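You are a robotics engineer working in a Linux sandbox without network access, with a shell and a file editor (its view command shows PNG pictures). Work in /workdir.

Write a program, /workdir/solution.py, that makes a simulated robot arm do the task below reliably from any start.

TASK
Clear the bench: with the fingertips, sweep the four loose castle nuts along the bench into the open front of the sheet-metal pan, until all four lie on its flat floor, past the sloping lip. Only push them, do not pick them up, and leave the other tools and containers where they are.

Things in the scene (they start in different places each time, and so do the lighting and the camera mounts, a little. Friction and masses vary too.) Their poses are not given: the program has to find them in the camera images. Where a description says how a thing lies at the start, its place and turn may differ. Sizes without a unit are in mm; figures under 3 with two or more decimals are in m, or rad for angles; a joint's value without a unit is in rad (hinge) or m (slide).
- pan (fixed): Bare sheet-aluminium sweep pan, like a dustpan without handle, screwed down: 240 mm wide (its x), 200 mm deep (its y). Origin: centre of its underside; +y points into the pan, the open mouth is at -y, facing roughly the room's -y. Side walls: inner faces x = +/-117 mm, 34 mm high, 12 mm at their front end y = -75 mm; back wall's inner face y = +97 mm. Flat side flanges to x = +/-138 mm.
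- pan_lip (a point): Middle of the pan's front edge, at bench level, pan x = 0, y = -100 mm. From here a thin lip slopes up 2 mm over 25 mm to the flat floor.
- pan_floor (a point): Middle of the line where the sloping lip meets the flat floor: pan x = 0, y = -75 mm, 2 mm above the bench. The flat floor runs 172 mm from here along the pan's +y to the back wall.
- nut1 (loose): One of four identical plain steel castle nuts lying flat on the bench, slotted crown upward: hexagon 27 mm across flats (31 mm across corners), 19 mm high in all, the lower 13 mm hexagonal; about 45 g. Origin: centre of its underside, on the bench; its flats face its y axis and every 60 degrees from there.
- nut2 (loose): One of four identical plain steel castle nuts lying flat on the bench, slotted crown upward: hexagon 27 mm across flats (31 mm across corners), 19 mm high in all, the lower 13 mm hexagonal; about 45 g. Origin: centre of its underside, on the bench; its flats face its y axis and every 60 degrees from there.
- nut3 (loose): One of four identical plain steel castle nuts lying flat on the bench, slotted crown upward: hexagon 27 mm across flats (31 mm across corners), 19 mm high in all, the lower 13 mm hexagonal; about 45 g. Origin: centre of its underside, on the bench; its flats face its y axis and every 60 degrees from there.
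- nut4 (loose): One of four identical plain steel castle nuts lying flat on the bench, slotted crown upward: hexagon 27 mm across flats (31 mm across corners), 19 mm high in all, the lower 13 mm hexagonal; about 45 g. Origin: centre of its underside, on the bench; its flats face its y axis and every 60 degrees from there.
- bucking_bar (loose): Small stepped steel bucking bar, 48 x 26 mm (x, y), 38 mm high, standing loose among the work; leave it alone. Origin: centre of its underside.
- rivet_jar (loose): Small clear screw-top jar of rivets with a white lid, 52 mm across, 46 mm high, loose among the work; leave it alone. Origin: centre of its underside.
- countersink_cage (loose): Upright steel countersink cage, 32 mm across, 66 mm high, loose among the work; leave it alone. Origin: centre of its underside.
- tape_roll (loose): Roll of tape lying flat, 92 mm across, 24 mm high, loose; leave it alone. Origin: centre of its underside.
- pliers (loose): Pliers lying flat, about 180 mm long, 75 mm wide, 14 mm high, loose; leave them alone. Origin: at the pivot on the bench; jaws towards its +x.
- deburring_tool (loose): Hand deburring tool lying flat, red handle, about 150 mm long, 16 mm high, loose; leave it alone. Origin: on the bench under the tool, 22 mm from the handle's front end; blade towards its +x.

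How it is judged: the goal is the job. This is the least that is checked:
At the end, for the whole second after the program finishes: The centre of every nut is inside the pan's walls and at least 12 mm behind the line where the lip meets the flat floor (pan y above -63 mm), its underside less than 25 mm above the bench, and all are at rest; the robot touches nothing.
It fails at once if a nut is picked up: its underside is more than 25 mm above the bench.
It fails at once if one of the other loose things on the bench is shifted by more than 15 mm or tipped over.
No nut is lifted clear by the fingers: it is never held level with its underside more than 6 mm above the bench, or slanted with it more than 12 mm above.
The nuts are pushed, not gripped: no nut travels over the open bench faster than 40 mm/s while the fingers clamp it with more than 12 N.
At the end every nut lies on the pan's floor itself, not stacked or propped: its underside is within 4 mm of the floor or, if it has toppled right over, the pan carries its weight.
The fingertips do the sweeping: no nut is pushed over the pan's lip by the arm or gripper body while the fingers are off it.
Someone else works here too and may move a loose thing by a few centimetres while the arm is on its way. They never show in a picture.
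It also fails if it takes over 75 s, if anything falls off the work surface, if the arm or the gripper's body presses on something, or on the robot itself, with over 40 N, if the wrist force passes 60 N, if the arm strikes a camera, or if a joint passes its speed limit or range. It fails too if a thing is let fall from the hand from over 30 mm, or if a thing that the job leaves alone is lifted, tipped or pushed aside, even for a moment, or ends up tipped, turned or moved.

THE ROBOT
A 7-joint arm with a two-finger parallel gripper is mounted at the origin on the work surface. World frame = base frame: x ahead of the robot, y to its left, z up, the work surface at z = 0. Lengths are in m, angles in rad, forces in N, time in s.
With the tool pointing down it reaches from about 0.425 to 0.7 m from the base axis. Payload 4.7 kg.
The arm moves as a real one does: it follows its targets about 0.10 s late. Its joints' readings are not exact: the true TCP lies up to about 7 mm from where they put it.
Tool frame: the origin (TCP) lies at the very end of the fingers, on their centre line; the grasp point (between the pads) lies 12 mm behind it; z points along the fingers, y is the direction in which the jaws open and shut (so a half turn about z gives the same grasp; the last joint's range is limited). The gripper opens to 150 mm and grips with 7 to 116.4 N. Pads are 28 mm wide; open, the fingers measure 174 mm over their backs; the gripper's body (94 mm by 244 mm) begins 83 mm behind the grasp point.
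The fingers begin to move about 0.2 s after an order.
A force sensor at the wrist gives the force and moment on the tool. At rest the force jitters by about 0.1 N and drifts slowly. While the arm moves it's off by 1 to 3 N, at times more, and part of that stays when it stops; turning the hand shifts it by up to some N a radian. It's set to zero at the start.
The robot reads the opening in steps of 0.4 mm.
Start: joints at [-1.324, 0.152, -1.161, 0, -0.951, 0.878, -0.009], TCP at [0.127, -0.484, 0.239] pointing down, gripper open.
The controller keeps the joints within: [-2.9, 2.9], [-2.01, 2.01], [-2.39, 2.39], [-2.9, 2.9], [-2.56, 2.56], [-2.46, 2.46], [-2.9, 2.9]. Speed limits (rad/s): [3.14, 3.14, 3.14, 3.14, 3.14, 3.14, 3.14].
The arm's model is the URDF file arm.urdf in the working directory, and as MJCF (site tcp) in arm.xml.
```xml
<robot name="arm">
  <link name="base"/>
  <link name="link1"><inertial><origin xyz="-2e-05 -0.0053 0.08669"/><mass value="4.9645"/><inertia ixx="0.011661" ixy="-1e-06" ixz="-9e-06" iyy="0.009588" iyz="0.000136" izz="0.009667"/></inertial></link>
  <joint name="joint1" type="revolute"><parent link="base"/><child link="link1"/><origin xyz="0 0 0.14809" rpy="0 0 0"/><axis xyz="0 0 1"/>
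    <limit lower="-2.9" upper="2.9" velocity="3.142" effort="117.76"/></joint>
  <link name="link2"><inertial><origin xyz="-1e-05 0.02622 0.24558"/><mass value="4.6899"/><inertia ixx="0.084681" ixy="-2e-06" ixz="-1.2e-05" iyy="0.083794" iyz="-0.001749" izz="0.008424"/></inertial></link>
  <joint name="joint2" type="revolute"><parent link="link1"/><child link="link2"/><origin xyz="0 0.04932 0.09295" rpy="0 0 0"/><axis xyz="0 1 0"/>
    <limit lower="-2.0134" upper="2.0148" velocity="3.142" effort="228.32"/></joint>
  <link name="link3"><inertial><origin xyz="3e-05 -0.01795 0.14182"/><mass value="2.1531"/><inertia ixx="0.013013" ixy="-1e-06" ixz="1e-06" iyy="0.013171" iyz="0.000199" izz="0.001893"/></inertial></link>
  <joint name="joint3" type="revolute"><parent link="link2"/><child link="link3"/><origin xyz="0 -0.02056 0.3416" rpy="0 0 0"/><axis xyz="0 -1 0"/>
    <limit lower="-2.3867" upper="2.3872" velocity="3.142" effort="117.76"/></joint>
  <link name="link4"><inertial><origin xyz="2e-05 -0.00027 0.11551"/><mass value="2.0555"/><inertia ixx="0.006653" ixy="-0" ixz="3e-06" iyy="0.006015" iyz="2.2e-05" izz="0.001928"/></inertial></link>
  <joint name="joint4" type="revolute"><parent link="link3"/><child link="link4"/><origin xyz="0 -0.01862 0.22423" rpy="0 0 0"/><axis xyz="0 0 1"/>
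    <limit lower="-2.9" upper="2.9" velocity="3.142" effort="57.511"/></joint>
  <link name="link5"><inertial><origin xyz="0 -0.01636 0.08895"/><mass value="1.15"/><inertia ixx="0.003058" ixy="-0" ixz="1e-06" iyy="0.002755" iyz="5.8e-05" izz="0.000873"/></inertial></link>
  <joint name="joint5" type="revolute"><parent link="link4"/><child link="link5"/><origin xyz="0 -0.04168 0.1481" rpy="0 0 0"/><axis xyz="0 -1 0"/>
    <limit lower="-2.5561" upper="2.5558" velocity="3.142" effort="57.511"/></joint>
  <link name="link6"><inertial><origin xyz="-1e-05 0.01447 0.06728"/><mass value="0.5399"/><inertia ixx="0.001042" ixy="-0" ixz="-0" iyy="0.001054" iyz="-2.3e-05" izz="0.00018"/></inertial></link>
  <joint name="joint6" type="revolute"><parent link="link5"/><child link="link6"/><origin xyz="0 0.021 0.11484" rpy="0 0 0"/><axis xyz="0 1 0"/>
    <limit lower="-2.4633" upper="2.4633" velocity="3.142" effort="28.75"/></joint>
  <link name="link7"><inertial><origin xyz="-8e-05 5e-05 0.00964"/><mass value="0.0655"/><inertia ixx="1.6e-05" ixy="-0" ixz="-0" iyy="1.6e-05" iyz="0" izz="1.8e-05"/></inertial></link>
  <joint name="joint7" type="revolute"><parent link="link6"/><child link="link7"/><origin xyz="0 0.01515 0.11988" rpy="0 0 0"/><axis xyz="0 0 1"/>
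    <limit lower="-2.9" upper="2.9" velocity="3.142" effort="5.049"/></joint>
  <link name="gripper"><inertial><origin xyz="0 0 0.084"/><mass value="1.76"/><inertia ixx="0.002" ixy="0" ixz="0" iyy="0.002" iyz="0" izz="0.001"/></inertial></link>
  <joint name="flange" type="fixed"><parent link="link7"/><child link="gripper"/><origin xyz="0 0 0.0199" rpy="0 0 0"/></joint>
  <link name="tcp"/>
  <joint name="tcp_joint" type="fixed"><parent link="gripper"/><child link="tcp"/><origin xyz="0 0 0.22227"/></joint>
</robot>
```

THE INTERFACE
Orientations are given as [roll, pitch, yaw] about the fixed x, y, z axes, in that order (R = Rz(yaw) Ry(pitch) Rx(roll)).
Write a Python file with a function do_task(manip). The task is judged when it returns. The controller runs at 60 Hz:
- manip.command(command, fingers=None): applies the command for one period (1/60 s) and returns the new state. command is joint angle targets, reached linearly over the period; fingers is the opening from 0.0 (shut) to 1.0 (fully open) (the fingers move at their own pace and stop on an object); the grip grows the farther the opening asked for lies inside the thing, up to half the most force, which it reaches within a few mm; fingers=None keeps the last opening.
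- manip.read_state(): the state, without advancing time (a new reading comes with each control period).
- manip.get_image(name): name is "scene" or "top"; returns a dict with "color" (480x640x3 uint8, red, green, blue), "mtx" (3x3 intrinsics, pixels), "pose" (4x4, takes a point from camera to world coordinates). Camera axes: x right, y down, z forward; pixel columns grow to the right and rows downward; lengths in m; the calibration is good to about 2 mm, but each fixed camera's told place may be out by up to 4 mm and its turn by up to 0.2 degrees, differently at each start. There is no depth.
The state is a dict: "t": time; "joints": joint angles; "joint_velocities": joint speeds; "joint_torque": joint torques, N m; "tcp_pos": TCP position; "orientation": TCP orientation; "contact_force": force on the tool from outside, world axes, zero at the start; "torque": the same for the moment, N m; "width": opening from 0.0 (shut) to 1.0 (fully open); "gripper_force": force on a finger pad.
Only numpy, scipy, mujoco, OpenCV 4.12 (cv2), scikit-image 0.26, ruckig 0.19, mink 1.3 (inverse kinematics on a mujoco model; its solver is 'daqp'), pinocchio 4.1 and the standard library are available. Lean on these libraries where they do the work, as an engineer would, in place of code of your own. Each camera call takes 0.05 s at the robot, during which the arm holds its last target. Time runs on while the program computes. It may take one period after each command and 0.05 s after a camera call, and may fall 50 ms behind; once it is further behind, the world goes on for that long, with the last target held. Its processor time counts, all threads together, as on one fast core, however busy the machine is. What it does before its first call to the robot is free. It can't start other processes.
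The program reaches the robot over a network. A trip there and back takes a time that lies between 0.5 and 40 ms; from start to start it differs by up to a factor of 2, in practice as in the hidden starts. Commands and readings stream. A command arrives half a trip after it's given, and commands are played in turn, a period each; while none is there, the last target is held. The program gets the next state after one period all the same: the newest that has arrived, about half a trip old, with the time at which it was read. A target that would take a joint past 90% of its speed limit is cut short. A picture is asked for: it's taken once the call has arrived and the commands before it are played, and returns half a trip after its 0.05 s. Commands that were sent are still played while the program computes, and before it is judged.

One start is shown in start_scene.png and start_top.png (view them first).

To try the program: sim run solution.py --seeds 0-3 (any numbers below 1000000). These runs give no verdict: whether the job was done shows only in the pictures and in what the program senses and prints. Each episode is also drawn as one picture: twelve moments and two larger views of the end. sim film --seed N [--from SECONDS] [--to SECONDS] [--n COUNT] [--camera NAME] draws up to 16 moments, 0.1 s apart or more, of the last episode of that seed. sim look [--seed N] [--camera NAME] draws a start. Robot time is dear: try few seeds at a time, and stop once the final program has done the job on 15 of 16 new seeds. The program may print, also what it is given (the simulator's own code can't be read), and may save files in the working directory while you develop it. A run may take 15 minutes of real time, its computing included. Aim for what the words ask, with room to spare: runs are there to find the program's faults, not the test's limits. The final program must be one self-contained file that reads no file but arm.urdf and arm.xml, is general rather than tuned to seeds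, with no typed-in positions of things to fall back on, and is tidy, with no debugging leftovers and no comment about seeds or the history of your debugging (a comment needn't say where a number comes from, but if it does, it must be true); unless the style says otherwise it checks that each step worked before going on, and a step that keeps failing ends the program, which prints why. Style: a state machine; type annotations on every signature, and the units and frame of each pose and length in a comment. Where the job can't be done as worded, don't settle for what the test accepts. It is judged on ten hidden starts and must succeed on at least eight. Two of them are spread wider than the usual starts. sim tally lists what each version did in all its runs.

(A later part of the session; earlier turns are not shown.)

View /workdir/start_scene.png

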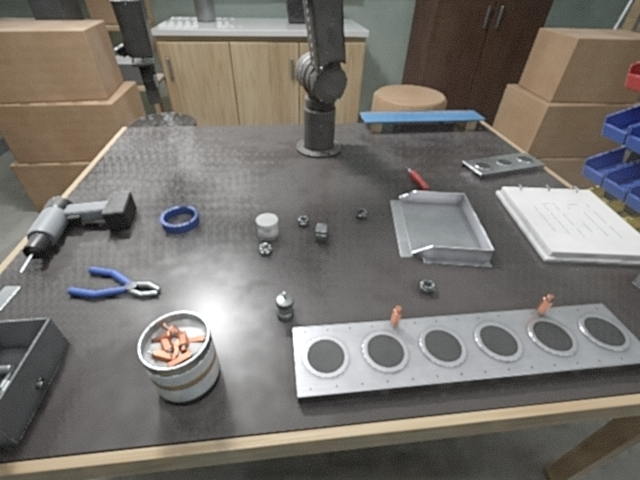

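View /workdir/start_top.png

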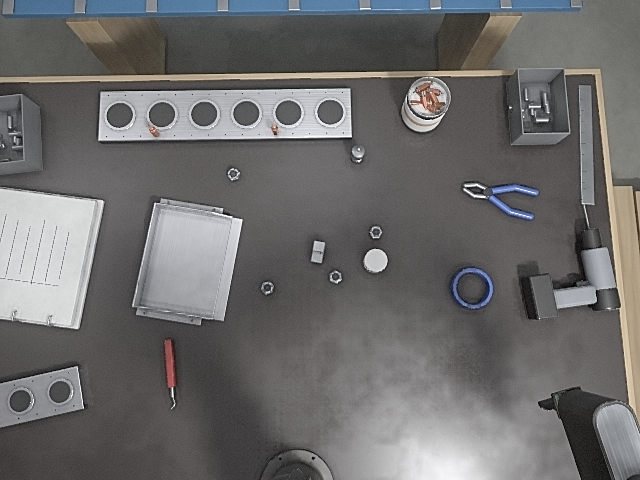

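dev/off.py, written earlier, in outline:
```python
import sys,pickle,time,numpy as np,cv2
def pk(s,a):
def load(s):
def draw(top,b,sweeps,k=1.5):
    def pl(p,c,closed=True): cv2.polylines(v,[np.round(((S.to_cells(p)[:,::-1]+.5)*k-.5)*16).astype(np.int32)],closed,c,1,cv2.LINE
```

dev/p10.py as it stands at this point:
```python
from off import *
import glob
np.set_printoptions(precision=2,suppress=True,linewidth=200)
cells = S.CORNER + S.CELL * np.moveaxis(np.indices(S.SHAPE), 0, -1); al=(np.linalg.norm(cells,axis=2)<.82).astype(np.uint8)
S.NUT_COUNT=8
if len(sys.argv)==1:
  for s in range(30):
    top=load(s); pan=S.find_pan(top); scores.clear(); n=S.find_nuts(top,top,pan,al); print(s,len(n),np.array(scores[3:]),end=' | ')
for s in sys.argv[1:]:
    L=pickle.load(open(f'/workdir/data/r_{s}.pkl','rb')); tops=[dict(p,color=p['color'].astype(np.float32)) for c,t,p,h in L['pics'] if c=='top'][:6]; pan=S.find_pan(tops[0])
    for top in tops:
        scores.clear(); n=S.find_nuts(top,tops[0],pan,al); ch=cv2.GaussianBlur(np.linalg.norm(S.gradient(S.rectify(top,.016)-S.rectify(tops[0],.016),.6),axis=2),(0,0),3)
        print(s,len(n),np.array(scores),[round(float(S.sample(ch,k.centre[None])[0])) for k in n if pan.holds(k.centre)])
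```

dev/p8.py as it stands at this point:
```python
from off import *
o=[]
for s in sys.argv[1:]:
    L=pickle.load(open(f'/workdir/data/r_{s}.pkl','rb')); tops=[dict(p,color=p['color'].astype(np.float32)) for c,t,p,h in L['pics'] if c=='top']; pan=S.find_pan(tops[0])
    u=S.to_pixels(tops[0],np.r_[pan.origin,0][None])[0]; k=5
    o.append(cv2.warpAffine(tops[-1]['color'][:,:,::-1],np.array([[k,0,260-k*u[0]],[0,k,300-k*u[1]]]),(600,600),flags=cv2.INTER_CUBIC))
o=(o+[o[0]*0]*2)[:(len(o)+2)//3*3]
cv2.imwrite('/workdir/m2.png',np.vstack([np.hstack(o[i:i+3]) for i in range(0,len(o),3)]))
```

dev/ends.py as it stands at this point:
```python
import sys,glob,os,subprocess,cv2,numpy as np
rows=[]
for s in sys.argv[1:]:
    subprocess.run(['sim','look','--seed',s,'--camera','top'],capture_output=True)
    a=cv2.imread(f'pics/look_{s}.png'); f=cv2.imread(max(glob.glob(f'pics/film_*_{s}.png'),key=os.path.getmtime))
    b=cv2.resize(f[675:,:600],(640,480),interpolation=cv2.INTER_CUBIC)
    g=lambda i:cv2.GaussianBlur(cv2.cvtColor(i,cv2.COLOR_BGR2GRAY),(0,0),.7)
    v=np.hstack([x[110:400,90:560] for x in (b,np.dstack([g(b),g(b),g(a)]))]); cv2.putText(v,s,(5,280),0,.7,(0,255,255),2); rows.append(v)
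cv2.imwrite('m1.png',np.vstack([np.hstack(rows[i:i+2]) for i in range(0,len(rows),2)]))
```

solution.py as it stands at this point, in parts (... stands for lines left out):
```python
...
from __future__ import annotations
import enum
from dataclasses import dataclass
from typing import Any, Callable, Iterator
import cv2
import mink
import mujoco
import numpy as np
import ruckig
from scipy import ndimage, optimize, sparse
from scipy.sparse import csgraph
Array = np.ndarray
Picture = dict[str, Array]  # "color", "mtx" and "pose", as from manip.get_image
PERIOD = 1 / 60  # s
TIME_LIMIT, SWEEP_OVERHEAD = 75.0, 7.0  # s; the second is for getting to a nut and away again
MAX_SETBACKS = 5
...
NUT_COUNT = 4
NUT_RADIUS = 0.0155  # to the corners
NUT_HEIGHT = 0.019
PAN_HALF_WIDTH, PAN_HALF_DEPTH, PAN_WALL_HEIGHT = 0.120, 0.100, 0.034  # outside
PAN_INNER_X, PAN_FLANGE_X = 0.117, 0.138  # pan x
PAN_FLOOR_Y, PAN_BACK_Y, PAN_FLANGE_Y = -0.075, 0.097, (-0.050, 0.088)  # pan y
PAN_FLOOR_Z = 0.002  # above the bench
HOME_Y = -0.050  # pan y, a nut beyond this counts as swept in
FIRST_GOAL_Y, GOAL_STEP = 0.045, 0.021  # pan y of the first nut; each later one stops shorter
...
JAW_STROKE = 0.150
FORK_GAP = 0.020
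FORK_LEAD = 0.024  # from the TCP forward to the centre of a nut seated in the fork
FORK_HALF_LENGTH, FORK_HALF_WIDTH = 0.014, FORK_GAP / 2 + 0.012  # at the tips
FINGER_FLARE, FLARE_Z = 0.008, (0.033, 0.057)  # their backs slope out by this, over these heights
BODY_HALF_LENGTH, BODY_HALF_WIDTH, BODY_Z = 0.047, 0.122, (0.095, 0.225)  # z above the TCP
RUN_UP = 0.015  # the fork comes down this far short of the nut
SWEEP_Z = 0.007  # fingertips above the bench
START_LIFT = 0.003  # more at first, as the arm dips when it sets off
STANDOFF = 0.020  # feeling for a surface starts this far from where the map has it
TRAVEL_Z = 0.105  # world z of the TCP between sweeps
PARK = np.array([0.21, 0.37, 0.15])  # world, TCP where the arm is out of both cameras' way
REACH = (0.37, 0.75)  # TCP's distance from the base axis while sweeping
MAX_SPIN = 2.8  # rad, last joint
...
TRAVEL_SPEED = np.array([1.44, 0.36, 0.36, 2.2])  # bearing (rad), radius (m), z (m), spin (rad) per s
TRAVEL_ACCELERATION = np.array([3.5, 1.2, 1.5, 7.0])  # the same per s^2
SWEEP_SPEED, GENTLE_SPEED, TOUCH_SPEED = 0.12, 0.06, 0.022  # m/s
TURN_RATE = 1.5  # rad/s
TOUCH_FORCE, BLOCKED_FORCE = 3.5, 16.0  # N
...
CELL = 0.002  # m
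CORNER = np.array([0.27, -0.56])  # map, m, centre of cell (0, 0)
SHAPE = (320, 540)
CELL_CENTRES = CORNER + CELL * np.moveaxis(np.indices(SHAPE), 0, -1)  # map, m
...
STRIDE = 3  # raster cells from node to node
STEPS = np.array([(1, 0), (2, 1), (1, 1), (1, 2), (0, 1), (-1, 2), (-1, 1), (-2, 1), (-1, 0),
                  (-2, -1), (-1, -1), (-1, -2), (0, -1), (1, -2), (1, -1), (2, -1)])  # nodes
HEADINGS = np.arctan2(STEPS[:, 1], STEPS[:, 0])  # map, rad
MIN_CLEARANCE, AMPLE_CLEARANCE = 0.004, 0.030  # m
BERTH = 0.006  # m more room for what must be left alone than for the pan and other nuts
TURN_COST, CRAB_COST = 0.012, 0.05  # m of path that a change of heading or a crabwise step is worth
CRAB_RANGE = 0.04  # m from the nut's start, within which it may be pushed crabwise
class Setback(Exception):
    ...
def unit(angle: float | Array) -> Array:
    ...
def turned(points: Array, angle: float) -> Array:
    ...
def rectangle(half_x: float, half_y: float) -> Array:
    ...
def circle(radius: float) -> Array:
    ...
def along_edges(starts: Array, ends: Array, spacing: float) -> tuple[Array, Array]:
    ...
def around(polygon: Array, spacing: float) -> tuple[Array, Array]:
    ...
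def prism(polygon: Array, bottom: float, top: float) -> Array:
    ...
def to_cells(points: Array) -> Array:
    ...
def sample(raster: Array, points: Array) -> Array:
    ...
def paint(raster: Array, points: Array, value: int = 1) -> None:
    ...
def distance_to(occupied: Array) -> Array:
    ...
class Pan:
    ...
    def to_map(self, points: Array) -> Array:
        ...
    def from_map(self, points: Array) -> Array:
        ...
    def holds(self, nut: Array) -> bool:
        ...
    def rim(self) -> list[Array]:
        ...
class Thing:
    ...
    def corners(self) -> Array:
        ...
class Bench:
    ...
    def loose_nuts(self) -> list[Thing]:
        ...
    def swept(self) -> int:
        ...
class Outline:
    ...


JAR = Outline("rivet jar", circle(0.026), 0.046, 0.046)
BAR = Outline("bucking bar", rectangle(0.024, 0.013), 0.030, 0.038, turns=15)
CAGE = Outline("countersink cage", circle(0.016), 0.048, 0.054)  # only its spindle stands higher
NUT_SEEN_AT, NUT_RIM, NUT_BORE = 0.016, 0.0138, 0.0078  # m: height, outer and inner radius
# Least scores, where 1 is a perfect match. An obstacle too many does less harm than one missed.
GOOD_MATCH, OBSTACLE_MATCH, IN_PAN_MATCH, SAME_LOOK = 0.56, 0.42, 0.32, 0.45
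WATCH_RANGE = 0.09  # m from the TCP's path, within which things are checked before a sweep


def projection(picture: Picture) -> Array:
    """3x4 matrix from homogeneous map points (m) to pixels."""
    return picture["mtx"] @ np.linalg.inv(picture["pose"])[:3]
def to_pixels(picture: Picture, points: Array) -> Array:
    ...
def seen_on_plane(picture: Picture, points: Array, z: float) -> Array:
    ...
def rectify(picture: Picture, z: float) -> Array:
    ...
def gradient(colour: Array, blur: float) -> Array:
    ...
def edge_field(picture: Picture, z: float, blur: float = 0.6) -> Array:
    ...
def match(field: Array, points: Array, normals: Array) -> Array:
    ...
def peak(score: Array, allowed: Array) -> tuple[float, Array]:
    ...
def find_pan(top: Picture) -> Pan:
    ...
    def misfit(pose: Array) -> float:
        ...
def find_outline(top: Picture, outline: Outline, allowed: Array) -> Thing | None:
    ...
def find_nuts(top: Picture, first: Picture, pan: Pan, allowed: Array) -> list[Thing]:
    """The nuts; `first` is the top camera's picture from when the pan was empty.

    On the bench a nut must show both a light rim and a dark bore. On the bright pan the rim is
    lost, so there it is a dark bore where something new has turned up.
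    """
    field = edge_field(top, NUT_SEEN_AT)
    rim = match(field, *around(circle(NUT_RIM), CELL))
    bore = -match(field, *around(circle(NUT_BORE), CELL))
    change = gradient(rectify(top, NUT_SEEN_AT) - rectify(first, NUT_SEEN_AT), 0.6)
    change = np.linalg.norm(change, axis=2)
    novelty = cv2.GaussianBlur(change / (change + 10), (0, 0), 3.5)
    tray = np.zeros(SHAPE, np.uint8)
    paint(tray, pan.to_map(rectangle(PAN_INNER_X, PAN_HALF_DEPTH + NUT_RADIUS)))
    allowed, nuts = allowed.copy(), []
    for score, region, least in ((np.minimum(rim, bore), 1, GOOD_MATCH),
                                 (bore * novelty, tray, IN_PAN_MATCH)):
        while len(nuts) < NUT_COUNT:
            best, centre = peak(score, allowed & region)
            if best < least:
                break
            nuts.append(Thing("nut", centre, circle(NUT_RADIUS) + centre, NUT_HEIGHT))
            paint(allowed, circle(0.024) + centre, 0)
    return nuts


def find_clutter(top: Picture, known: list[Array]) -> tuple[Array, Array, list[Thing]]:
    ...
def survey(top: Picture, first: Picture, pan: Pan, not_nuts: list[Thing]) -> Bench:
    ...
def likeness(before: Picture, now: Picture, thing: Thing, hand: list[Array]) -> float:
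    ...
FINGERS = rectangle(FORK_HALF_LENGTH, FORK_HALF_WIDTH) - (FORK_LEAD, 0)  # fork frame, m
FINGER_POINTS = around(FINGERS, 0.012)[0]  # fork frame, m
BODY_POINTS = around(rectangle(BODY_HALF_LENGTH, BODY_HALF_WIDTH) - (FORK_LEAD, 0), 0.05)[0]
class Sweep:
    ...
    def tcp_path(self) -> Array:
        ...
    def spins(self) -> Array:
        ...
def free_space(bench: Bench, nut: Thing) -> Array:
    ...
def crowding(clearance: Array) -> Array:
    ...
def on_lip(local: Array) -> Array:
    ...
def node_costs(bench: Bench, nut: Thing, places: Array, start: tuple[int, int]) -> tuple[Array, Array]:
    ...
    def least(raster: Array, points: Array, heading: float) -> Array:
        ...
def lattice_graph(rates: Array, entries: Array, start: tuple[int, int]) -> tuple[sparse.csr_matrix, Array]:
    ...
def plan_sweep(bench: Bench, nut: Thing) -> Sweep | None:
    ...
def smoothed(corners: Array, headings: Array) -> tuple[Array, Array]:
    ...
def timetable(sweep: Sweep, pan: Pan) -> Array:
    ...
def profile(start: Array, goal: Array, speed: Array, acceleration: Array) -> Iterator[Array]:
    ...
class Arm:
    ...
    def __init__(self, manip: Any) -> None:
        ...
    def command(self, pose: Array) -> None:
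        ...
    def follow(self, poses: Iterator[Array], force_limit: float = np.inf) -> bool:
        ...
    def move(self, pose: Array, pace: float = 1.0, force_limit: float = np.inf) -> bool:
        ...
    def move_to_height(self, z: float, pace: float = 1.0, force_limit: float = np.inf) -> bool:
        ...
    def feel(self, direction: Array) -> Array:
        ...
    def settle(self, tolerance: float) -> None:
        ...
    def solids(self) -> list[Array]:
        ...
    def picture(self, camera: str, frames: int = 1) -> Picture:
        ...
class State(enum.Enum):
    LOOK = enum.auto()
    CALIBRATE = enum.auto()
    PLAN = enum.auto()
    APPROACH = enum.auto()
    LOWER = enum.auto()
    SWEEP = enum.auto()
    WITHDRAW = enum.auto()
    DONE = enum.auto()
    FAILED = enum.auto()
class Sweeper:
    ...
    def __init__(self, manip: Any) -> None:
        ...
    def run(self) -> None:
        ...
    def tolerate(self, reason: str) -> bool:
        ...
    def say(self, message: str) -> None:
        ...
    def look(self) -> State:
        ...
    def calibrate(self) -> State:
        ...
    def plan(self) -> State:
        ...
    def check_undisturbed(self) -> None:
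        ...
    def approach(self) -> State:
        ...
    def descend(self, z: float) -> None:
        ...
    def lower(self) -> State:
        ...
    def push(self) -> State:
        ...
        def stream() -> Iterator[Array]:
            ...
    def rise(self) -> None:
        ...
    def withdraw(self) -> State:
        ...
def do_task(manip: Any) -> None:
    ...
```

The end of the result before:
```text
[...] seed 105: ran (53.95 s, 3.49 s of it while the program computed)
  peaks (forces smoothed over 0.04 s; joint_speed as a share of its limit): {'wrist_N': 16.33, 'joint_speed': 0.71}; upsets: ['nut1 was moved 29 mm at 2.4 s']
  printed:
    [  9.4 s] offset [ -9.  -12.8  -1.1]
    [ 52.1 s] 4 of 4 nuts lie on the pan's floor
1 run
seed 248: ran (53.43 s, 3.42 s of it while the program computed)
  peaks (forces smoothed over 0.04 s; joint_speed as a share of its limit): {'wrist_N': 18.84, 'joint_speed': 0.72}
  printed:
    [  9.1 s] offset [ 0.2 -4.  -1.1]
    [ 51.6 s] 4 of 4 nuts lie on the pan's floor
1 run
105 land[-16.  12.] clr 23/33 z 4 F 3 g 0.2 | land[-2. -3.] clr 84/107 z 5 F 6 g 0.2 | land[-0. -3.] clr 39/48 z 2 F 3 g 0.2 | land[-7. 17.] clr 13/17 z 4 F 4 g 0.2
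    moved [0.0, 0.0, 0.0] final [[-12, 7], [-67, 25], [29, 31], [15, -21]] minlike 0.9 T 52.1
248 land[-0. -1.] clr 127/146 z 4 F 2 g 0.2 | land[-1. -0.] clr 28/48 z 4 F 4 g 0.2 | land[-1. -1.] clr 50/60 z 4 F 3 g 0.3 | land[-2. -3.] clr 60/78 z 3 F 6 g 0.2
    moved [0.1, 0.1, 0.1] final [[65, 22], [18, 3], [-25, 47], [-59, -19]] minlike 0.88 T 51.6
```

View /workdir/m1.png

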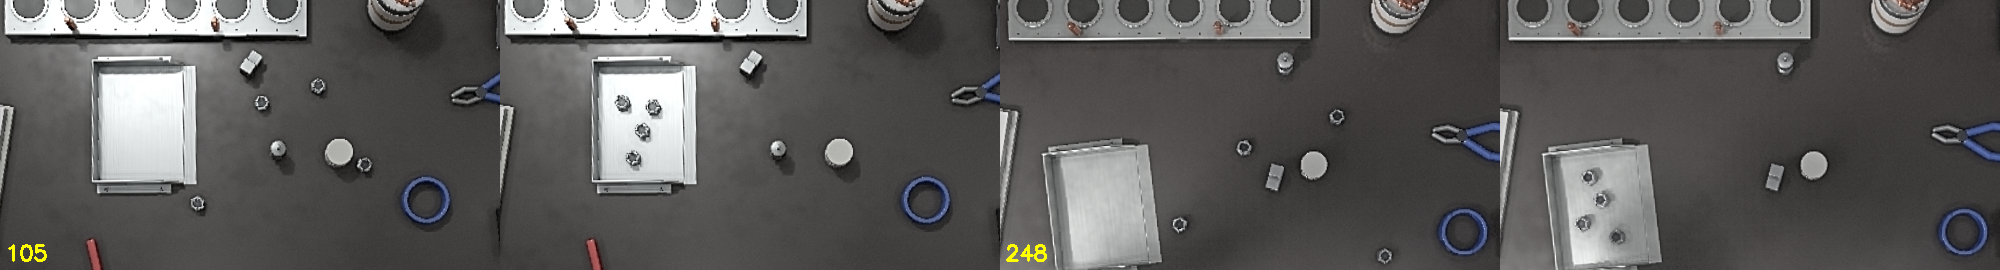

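```bash
cd /workdir; cat > dev/p15.py <<'E'
from off import *
np.set_printoptions(precision=2,suppress=True,linewidth=220)
for s in (105,2,3,4,5,10,17,18,25,248):
    L=pickle.load(open(f'/workdir/data/r_{s}.pkl','rb')); tops=[dict(p,color=p['color'].astype(np.float32)) for c,t,p,h in L['pics'] if c=='top']; pan=S.find_pan(tops[0]); top=tops[-1]
    truth=np.array([w[1][-1] for w in L['sweeps']])
    bore=-S.match(S.edge_field(top,.016),*S.around(S.circle(.0078),.002))
    ch=np.linalg.norm(S.gradient(S.rectify(top,.016)-S.rectify(tops[0],.016),.6),axis=2)
    nov=lambda k,sg:cv2.GaussianBlur(ch/(ch+k),(0,0),sg); out=[]
    r=np.linalg.norm(np.mgrid[-9:10,-9:10],axis=0)*2; k=(r>7)&(r<15); ring=lambda c:cv2.filter2D(ch/(ch+c),-1,(k/k.sum()).astype(np.float32))
    for sc in (bore*nov(10,3.5),nov(10,3.5)*(1+bore)/2,ring(10)*(1+bore)/2,ring(10)):
        al=np.zeros(S.SHAPE,np.uint8); S.paint(al,pan.to_map(S.rectangle(.117,.115))); row=[];e=[]
        for _ in range(5): b,c=S.peak(sc,al); S.paint(al,S.circle(.024)+c,0); row.append(b); e.append(np.linalg.norm(truth-c,axis=1).min()*1000)
        out.append(f'{row[3]:.2f}/{row[4]:.2f} err {max(e[:4]):2.0f}')
    print(s,' | '.join(out))
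E
python3 dev/p15.py
```

```text
105 0.37/0.37 err 20 | 0.51/0.48 err 20 | 0.53/0.36 err  3 | 0.72/0.50 err  4
2 0.37/0.24 err  2 | 0.51/0.43 err  2 | 0.57/0.41 err  2 | 0.70/0.55 err  5
3 0.45/0.30 err  3 | 0.54/0.45 err  3 | 0.62/0.41 err  2 | 0.71/0.52 err  4
4 0.45/0.15 err  2 | 0.53/0.33 err  2 | 0.58/0.27 err  2 | 0.65/0.49 err  6
5 0.48/0.13 err  3 | 0.53/0.31 err  2 | 0.57/0.26 err  2 | 0.63/0.45 err  3
10 0.41/0.14 err  2 | 0.48/0.25 err  2 | 0.51/0.24 err  2 | 0.59/0.41 err  3
17 0.41/0.21 err  3 | 0.48/0.36 err  2 | 0.55/0.34 err  3 | 0.63/0.49 err  5
18 0.46/0.20 err  2 | 0.53/0.32 err  2 | 0.58/0.28 err  2 | 0.65/0.45 err  2
25 0.43/0.15 err  3 | 0.49/0.30 err  3 | 0.54/0.25 err  3 | 0.61/0.41 err  2
248 0.35/0.24 err  4 | 0.42/0.39 err  4 | 0.51/0.37 err  3 | 0.60/0.54 err  3
```

```bash
cd /workdir; python3 - <<'E'
s=open('solution.py').read()
def rep(a,b):
    global s
    assert s.count(a)==1,a
    s=s.replace(a,b)
rep("    novelty = cv2.GaussianBlur(change / (change + 10), (0, 0), 3.5)\n","""    radii = CELL * np.linalg.norm(np.mgrid[-8:9, -8:9], axis=0)
    ring = ((radii > NUT_BORE - 0.001) & (radii < NUT_RIM + 0.001)).astype(np.float32)
    novelty = cv2.filter2D(change / (change + 10), -1, ring / ring.sum())
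""")
rep("(bore * novelty, tray, IN_PAN_MATCH)","(novelty * (1 + bore) / 2, tray, IN_PAN_MATCH)")
rep("0.56, 0.42, 0.32, 0.45","0.56, 0.42, 0.45, 0.45")
rep("so there it is a dark bore where something new has turned up.","so there it is a ring of new edges round a dark bore.")
open('solution.py','w').write(s)
E
python3 dev/p10.py 105 2 3 4 5 10 17 18 25 248 | awk '{print $1":"$2}' | tr '\n' ' '; echo
cat > dev/ends.py <<'E'
import sys,glob,os,subprocess,cv2,numpy as np
rows=[]
for s in sys.argv[1:]:
    a=cv2.imread(subprocess.run(['sim','look','--seed',s,'--camera','top'],capture_output=True,text=True).stdout.split()[-1]); f=cv2.imread(max(glob.glob(f'pics/film_*_{s}.png'),key=os.path.getmtime))
    b=cv2.resize(f[675:,:600],(640,480),interpolation=cv2.INTER_CUBIC)
    g=lambda i:cv2.GaussianBlur(cv2.cvtColor(i,cv2.COLOR_BGR2GRAY),(0,0),.7)
    v=np.hstack([x[110:400,90:560] for x in (b,np.dstack([g(b),g(b),g(a)]))]); cv2.putText(v,s,(5,280),0,.7,(0,255,255),2); rows.append(v)
cv2.imwrite('m1.png',np.vstack([np.hstack(rows[i:i+2]) for i in range(0,len(rows),2)]))
E
md5sum solution.py; sim run solution.py --seeds 300-307 | grep -v -e "[0-3] of 4" -e drawn -e printed; python3 dev/ends.py $(seq 300 307)
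```

View /workdir/m1.png

```text
105:4 105:4 105:4 105:4 105:4 105:4 2:4 2:4 2:4 2:4 2:4 2:4 3:4 3:4 3:4 3:4 3:4 3:4 4:4 4:4 4:4 4:4 4:4 4:4 5:4 5:4 5:4 5:4 5:4 5:4 10:4 10:4 10:4 10:4 10:4 10:4 17:4 17:4 17:4 17:4 17:4 17:4 18:4 18:4 18:4 18:4 18:4 18:4 25:4 25:4 25:4 25:4 25:4 25:4 248:4 248:4 248:4 248:4 248:4 248:4 
cc5b886e7bafd18e07e6b5c66272cfc8  solution.py
seed 300: ran (51.4 s, 3.21 s of it while the program computed)
  peaks (forces smoothed over 0.04 s; joint_speed as a share of its limit): {'wrist_N': 14.44, 'joint_speed': 0.74}; upsets: ['nut1 was moved 15 mm at 2.3 s']
    [ 49.6 s] 4 of 4 nuts lie on the pan's floor
seed 301: ran (51.4 s, 3.35 s of it while the program computed)
  peaks (forces smoothed over 0.04 s; joint_speed as a share of its limit): {'wrist_N': 16.81, 'joint_speed': 0.71}; upsets: ['nut1 was moved 23 mm at 2.4 s']
    [ 49.6 s] 4 of 4 nuts lie on the pan's floor
seed 302: ran (52.18 s, 3.38 s of it while the program computed)
  peaks (forces smoothed over 0.04 s; joint_speed as a share of its limit): {'wrist_N': 13.53, 'joint_speed': 0.67}; upsets: ['nut1 was moved 35 mm at 2.4 s']
    [ 50.4 s] 4 of 4 nuts lie on the pan's floor
seed 303: ran (55.73 s, 3.43 s of it while the program computed)
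  peaks (forces smoothed over 0.04 s; joint_speed as a share of its limit): {'wrist_N': 12.98, 'joint_speed': 0.71}
    [ 54.0 s] 4 of 4 nuts lie on the pan's floor
seed 304: ran (50.92 s, 3.39 s of it while the program computed)
  peaks (forces smoothed over 0.04 s; joint_speed as a share of its limit): {'wrist_N': 16.31, 'joint_speed': 0.71}
    [ 49.1 s] 4 of 4 nuts lie on the pan's floor
seed 305: ran (50.18 s, 3.25 s of it while the program computed)
  peaks (forces smoothed over 0.04 s; joint_speed as a share of its limit): {'wrist_N': 15.14, 'joint_speed': 0.78}; upsets: ['nut1 was moved 32 mm at 2.3 s']
    [ 48.4 s] 4 of 4 nuts lie on the pan's floor
seed 306: ran (49.41 s, 3.31 s of it while the program computed)
  peaks (forces smoothed over 0.04 s; joint_speed as a share of its limit): {'wrist_N': 18.46, 'joint_speed': 0.72}; upsets: ['nut1 was moved 31 mm at 2.2 s']
    [ 47.6 s] 4 of 4 nuts lie on the pan's floor
seed 307: ran (53.74 s, 3.28 s of it while the program computed)
  peaks (forces smoothed over 0.04 s; joint_speed as a share of its limit): {'wrist_N': 14.9, 'joint_speed': 0.71}
    [ 52.0 s] 4 of 4 nuts lie on the pan's floor
8 run
```

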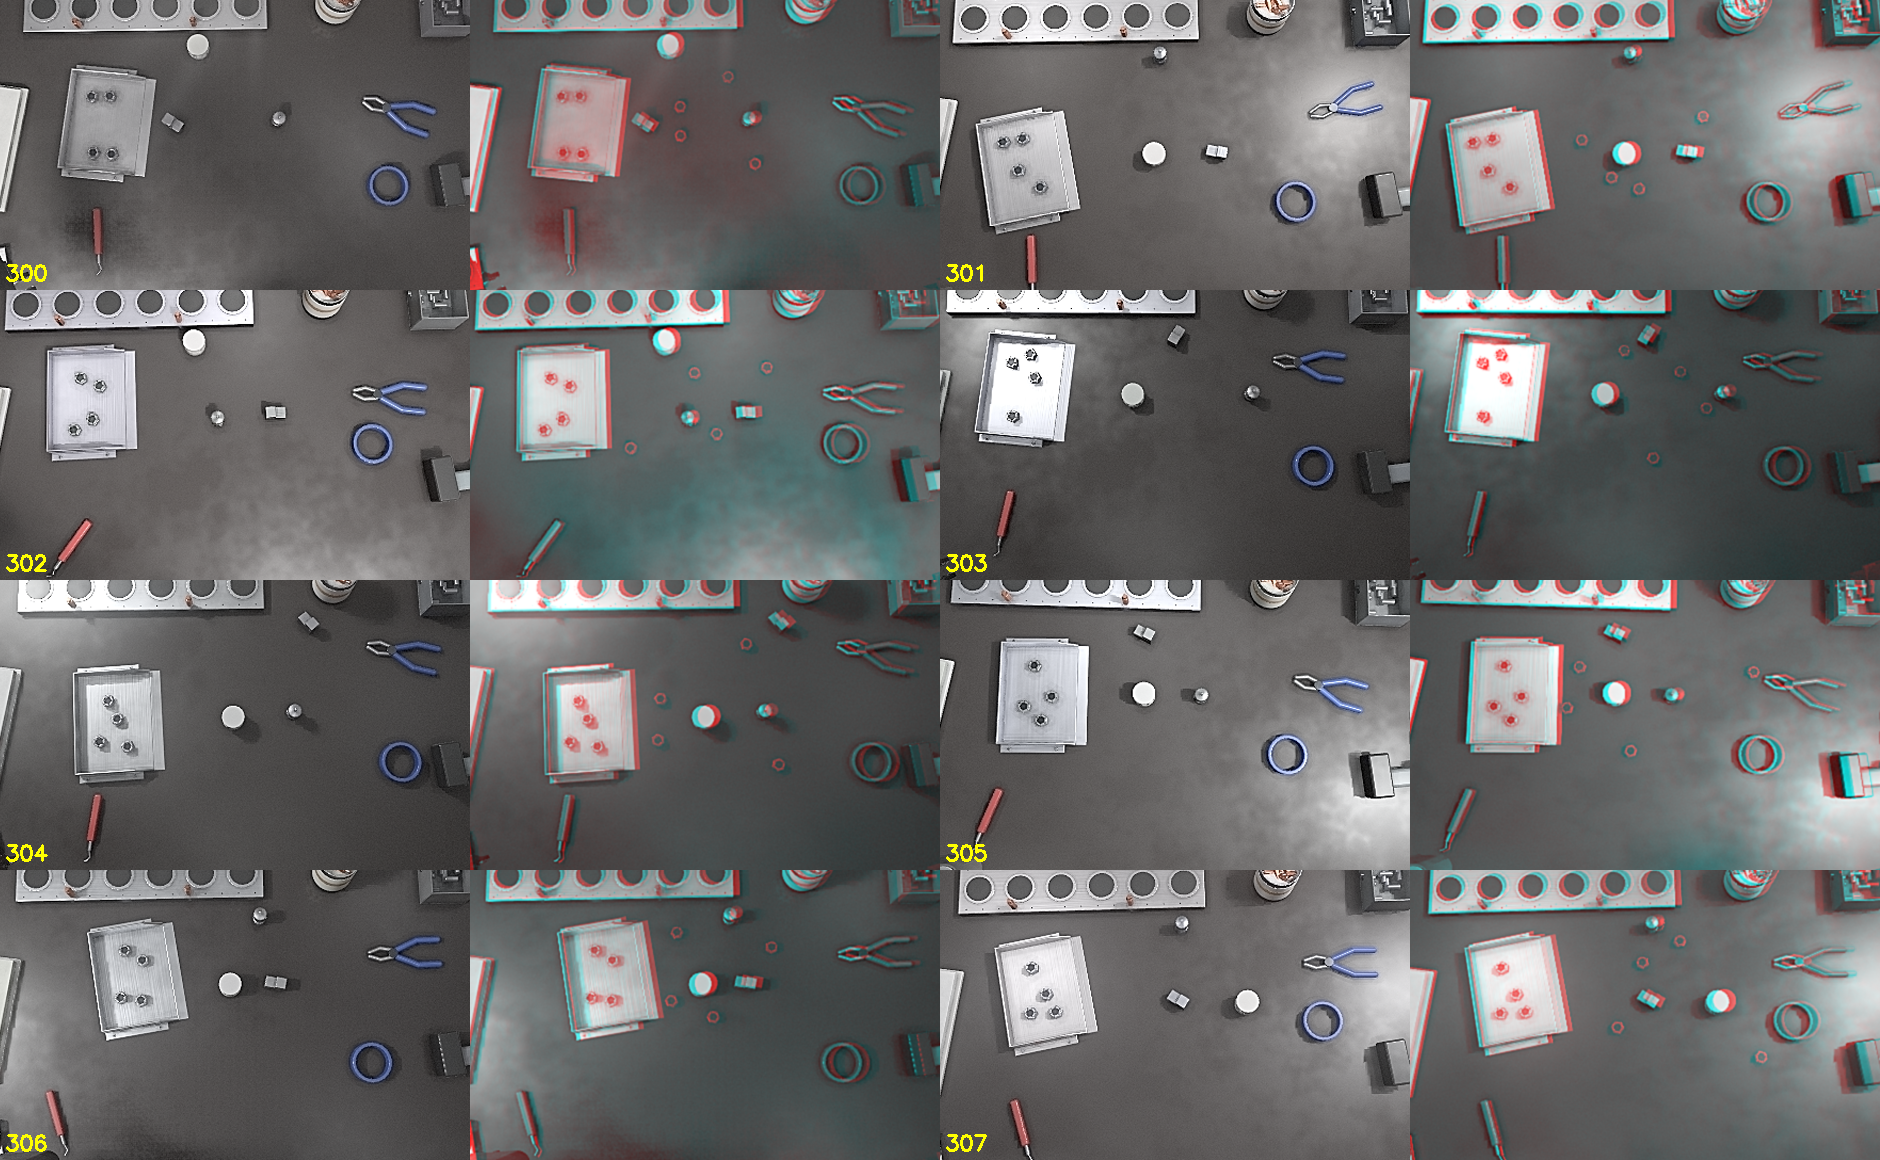

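```bash
cd /workdir; sim run solution.py --seeds 308-315 | grep -v -e "[0-3] of 4" -e drawn -e printed
cat > dev/ends.py <<'E'
import sys,glob,os,subprocess,cv2,numpy as np
rows=[]
for s in sys.argv[1:]:
    a=cv2.imread(subprocess.run(['sim','look','--seed',s,'--camera','top'],capture_output=True,text=True).stdout.split()[-1]); f=cv2.imread(max(glob.glob(f'pics/film_*_{s}.png'),key=os.path.getmtime))
    b=cv2.resize(f[675:,:600],(640,480),interpolation=cv2.INTER_CUBIC)
    g=lambda i:cv2.GaussianBlur(cv2.cvtColor(i,cv2.COLOR_BGR2GRAY),(0,0),.7)
    hp=lambda i:g(i).astype(np.float32)-cv2.GaussianBlur(g(i).astype(np.float32),(0,0),6)
    W=np.array([[1,0,-5],[0,1,1]],np.float32); _,W=cv2.findTransformECC(hp(a),hp(b),W,cv2.MOTION_AFFINE)
    b=cv2.warpAffine(b,W,(640,480),flags=cv2.INTER_CUBIC|cv2.WARP_INVERSE_MAP)
    v=np.dstack([g(b),g(b),g(a)])[110:400,90:560].copy(); cv2.putText(v,s,(5,280),0,.7,(0,255,255),2); rows.append(v)
cv2.imwrite('m1.png',np.vstack([np.hstack(rows[i:i+4]) for i in range(0,len(rows),4)]))
E
python3 dev/ends.py $(seq 300 315); md5sum solution.py; sim tally solution.py | tail -20
```

View /workdir/m1.png

```text
seed 308: ran (58.48 s, 3.32 s of it while the program computed)
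  peaks (forces smoothed over 0.04 s; joint_speed as a share of its limit): {'wrist_N': 15.12, 'joint_speed': 0.73}; upsets: ['nut1 was moved 21 mm at 2.0 s']
    [ 56.7 s] 4 of 4 nuts lie on the pan's floor
seed 309: ran (53.39 s, 3.3 s of it while the program computed)
  peaks (forces smoothed over 0.04 s; joint_speed as a share of its limit): {'wrist_N': 13.91, 'joint_speed': 0.71}
    [ 51.6 s] 4 of 4 nuts lie on the pan's floor
seed 310: ran (52.72 s, 3.31 s of it while the program computed)
  peaks (forces smoothed over 0.04 s; joint_speed as a share of its limit): {'wrist_N': 16.63, 'joint_speed': 0.73}
    [ 51.0 s] 4 of 4 nuts lie on the pan's floor
seed 311: ran (52.32 s, 3.29 s of it while the program computed)
  peaks (forces smoothed over 0.04 s; joint_speed as a share of its limit): {'wrist_N': 14.11, 'joint_speed': 0.73}
    [ 50.6 s] 4 of 4 nuts lie on the pan's floor
seed 312: ran (54.36 s, 3.71 s of it while the program computed)
  peaks (forces smoothed over 0.04 s; joint_speed as a share of its limit): {'wrist_N': 15.36, 'joint_speed': 0.74}; upsets: ['nut1 was moved 31 mm at 2.5 s']
    [ 31.6 s] LOWER: a nut may have been moved
    [ 52.6 s] 4 of 4 nuts lie on the pan's floor
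seed 313: ran (53.7 s, 3.32 s of it while the program computed)
  peaks (forces smoothed over 0.04 s; joint_speed as a share of its limit): {'wrist_N': 14.74, 'joint_speed': 0.71}; upsets: ['nut1 was moved 16 mm at 2.0 s']
    [ 51.9 s] 4 of 4 nuts lie on the pan's floor
seed 314: ran (51.16 s, 3.31 s of it while the program computed)
  peaks (forces smoothed over 0.04 s; joint_speed as a share of its limit): {'wrist_N': 14.45, 'joint_speed': 0.72}; upsets: ['nut1 was moved 18 mm at 2.2 s']
    [ 49.4 s] 4 of 4 nuts lie on the pan's floor
seed 315: ran (49.75 s, 3.32 s of it while the program computed)
  peaks (forces smoothed over 0.04 s; joint_speed as a share of its limit): {'wrist_N': 17.55, 'joint_speed': 0.71}
    [ 48.0 s] 4 of 4 nuts lie on the pan's floor
8 run
cc5b886e7bafd18e07e6b5c66272cfc8  solution.py
versions 1-1: 2 runs
version 2, dev/probe.py: 1 runs, on seeds 0; peak wrist force 25 N, highest fall 0 mm, largest shift of a thing to be left alone 0 mm
version 3, dev/grab.py: 90 runs, on seeds 0-29,200-259; peak wrist force 5 N, highest fall 0 mm, largest shift of a thing to be left alone 0 mm
version 4, dev/probe2.py: 1 runs, on seeds 12; peak wrist force 5 N, highest fall 0 mm, largest shift of a thing to be left alone 0 mm
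version 5, dev/dbg.py: 1 runs, on seeds 1; peak wrist force 12 N, highest fall 0 mm, largest shift of a thing to be left alone 0 mm
version 6, dev/dbg.py: 3 runs, on seeds 1-3; peak wrist force 16 N, highest fall 0 mm, largest shift of a thing to be left alone 473 mm
version 7, dev/dbg.py: 4 runs, on seeds 2-5; peak wrist force 16 N, highest fall 0 mm, largest shift of a thing to be left alone 0 mm
version 8, dev/dbg.py: 4 runs, on seeds 10,17-18,25; peak wrist force 15 N, highest fall 0 mm, largest shift of a thing to be left alone 0 mm
version 9, dev/dbg.py: 1 runs, on seeds 18; peak wrist force 12 N, highest fall 0 mm, largest shift of a thing to be left alone 0 mm
version 10, solution.py: 8 runs, on seeds 100-107; peak wrist force 17 N, highest fall 0 mm, largest shift of a thing to be left alone 0 mm
version 11, dev/dbg.py: 1 runs, on seeds 105; peak wrist force 15 N, highest fall 0 mm, largest shift of a thing to be left alone 0 mm
version 12, dev/dbg.py: 2 runs, on seeds 105,248; peak wrist force 19 N, highest fall 0 mm, largest shift of a thing to be left alone 0 mm
version 13, solution.py as it stands: 16 runs, on seeds 300-315; peak wrist force 18 N, highest fall 0 mm, largest shift of a thing to be left alone 0 mm
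```

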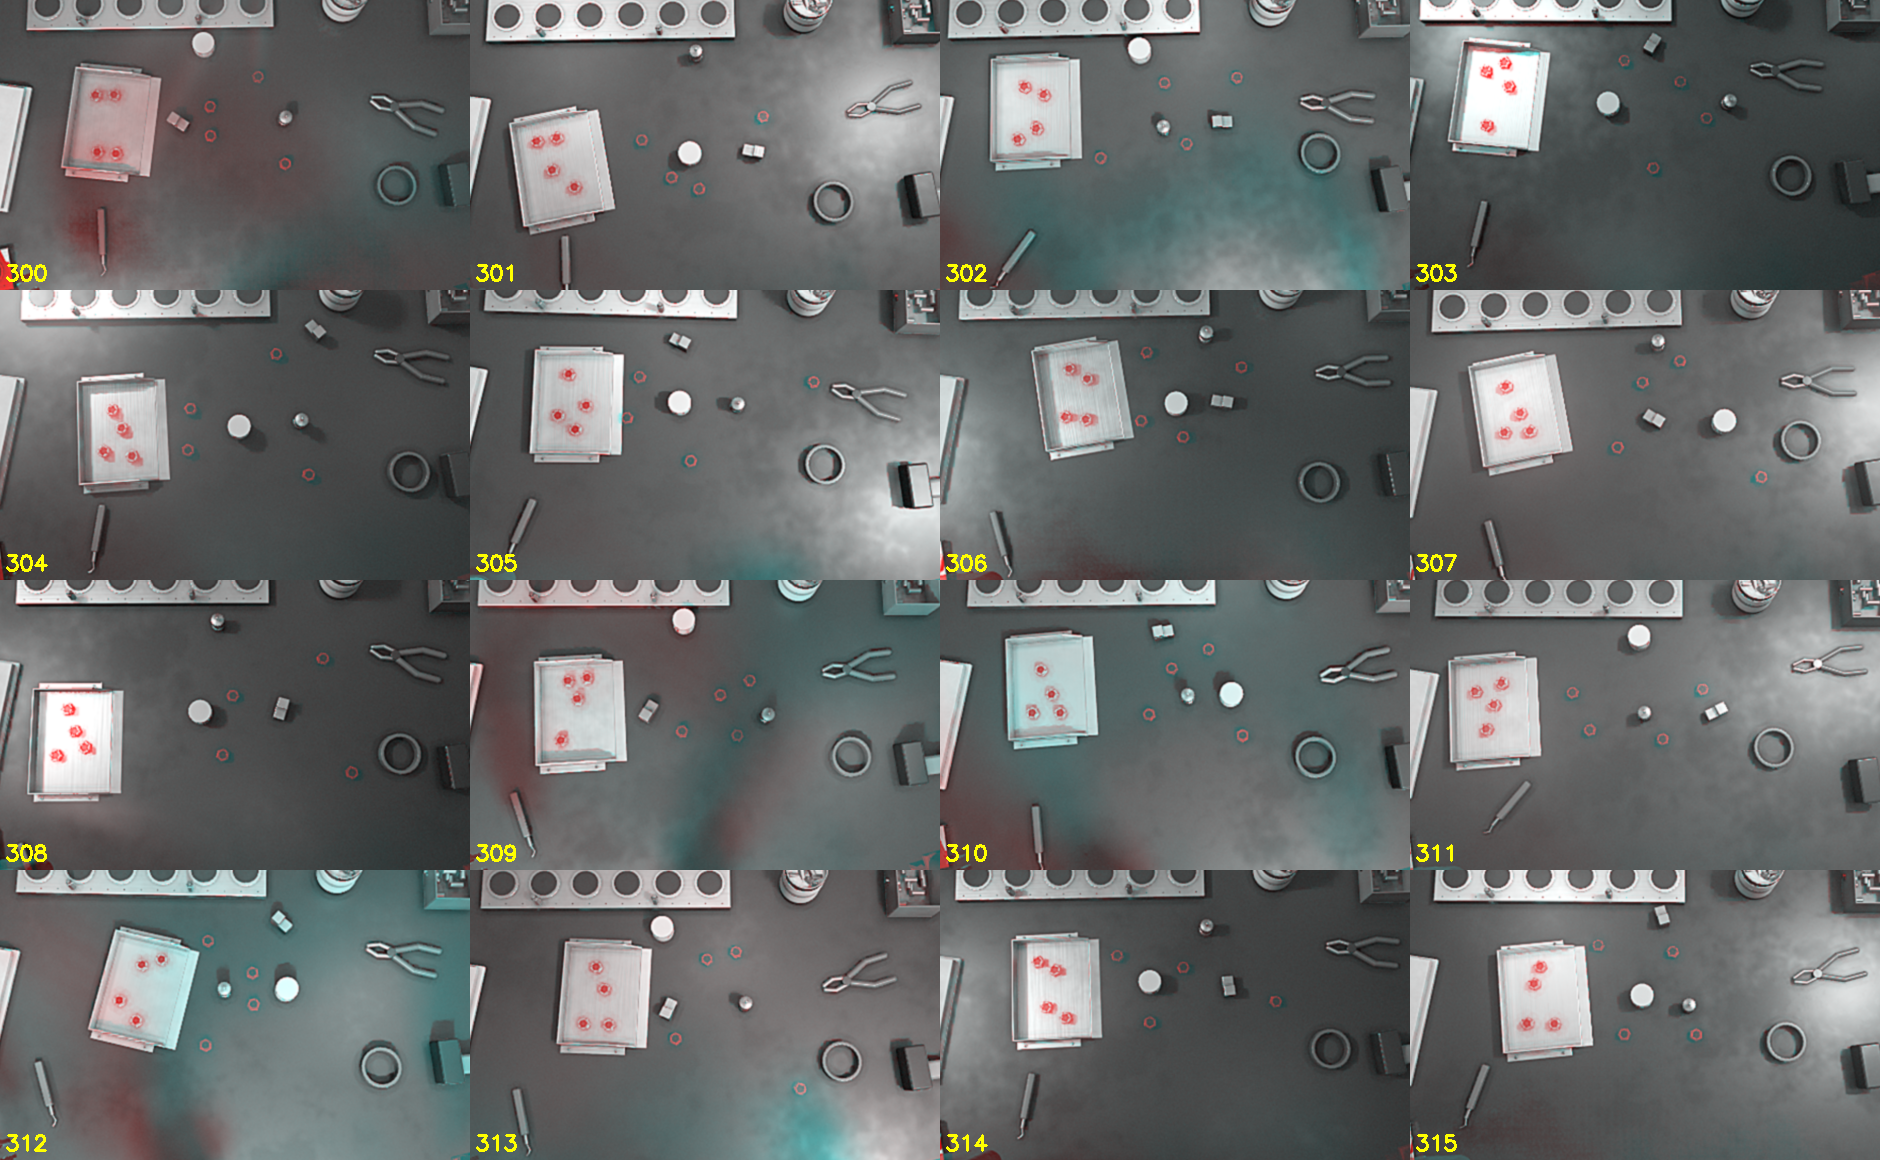

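```bash
cd /workdir; rm -f m?.png a?.png log.txt; python3 - <<'E'
import ast
t=ast.parse(open('solution.py').read())
print('unannotated:',[f.name for f in ast.walk(t) if isinstance(f,ast.FunctionDef) and (f.returns is None or any(a.annotation is None and a.arg!='self' for a in f.args.args))])
E
grep -n -i -E "seed|debug|pickle|open\(|xml" solution.py; md5sum solution.py
```

```text
unannotated: []
616:        model = mujoco.MjModel.from_xml_path("arm.xml")
cc5b886e7bafd18e07e6b5c66272cfc8  solution.py
```

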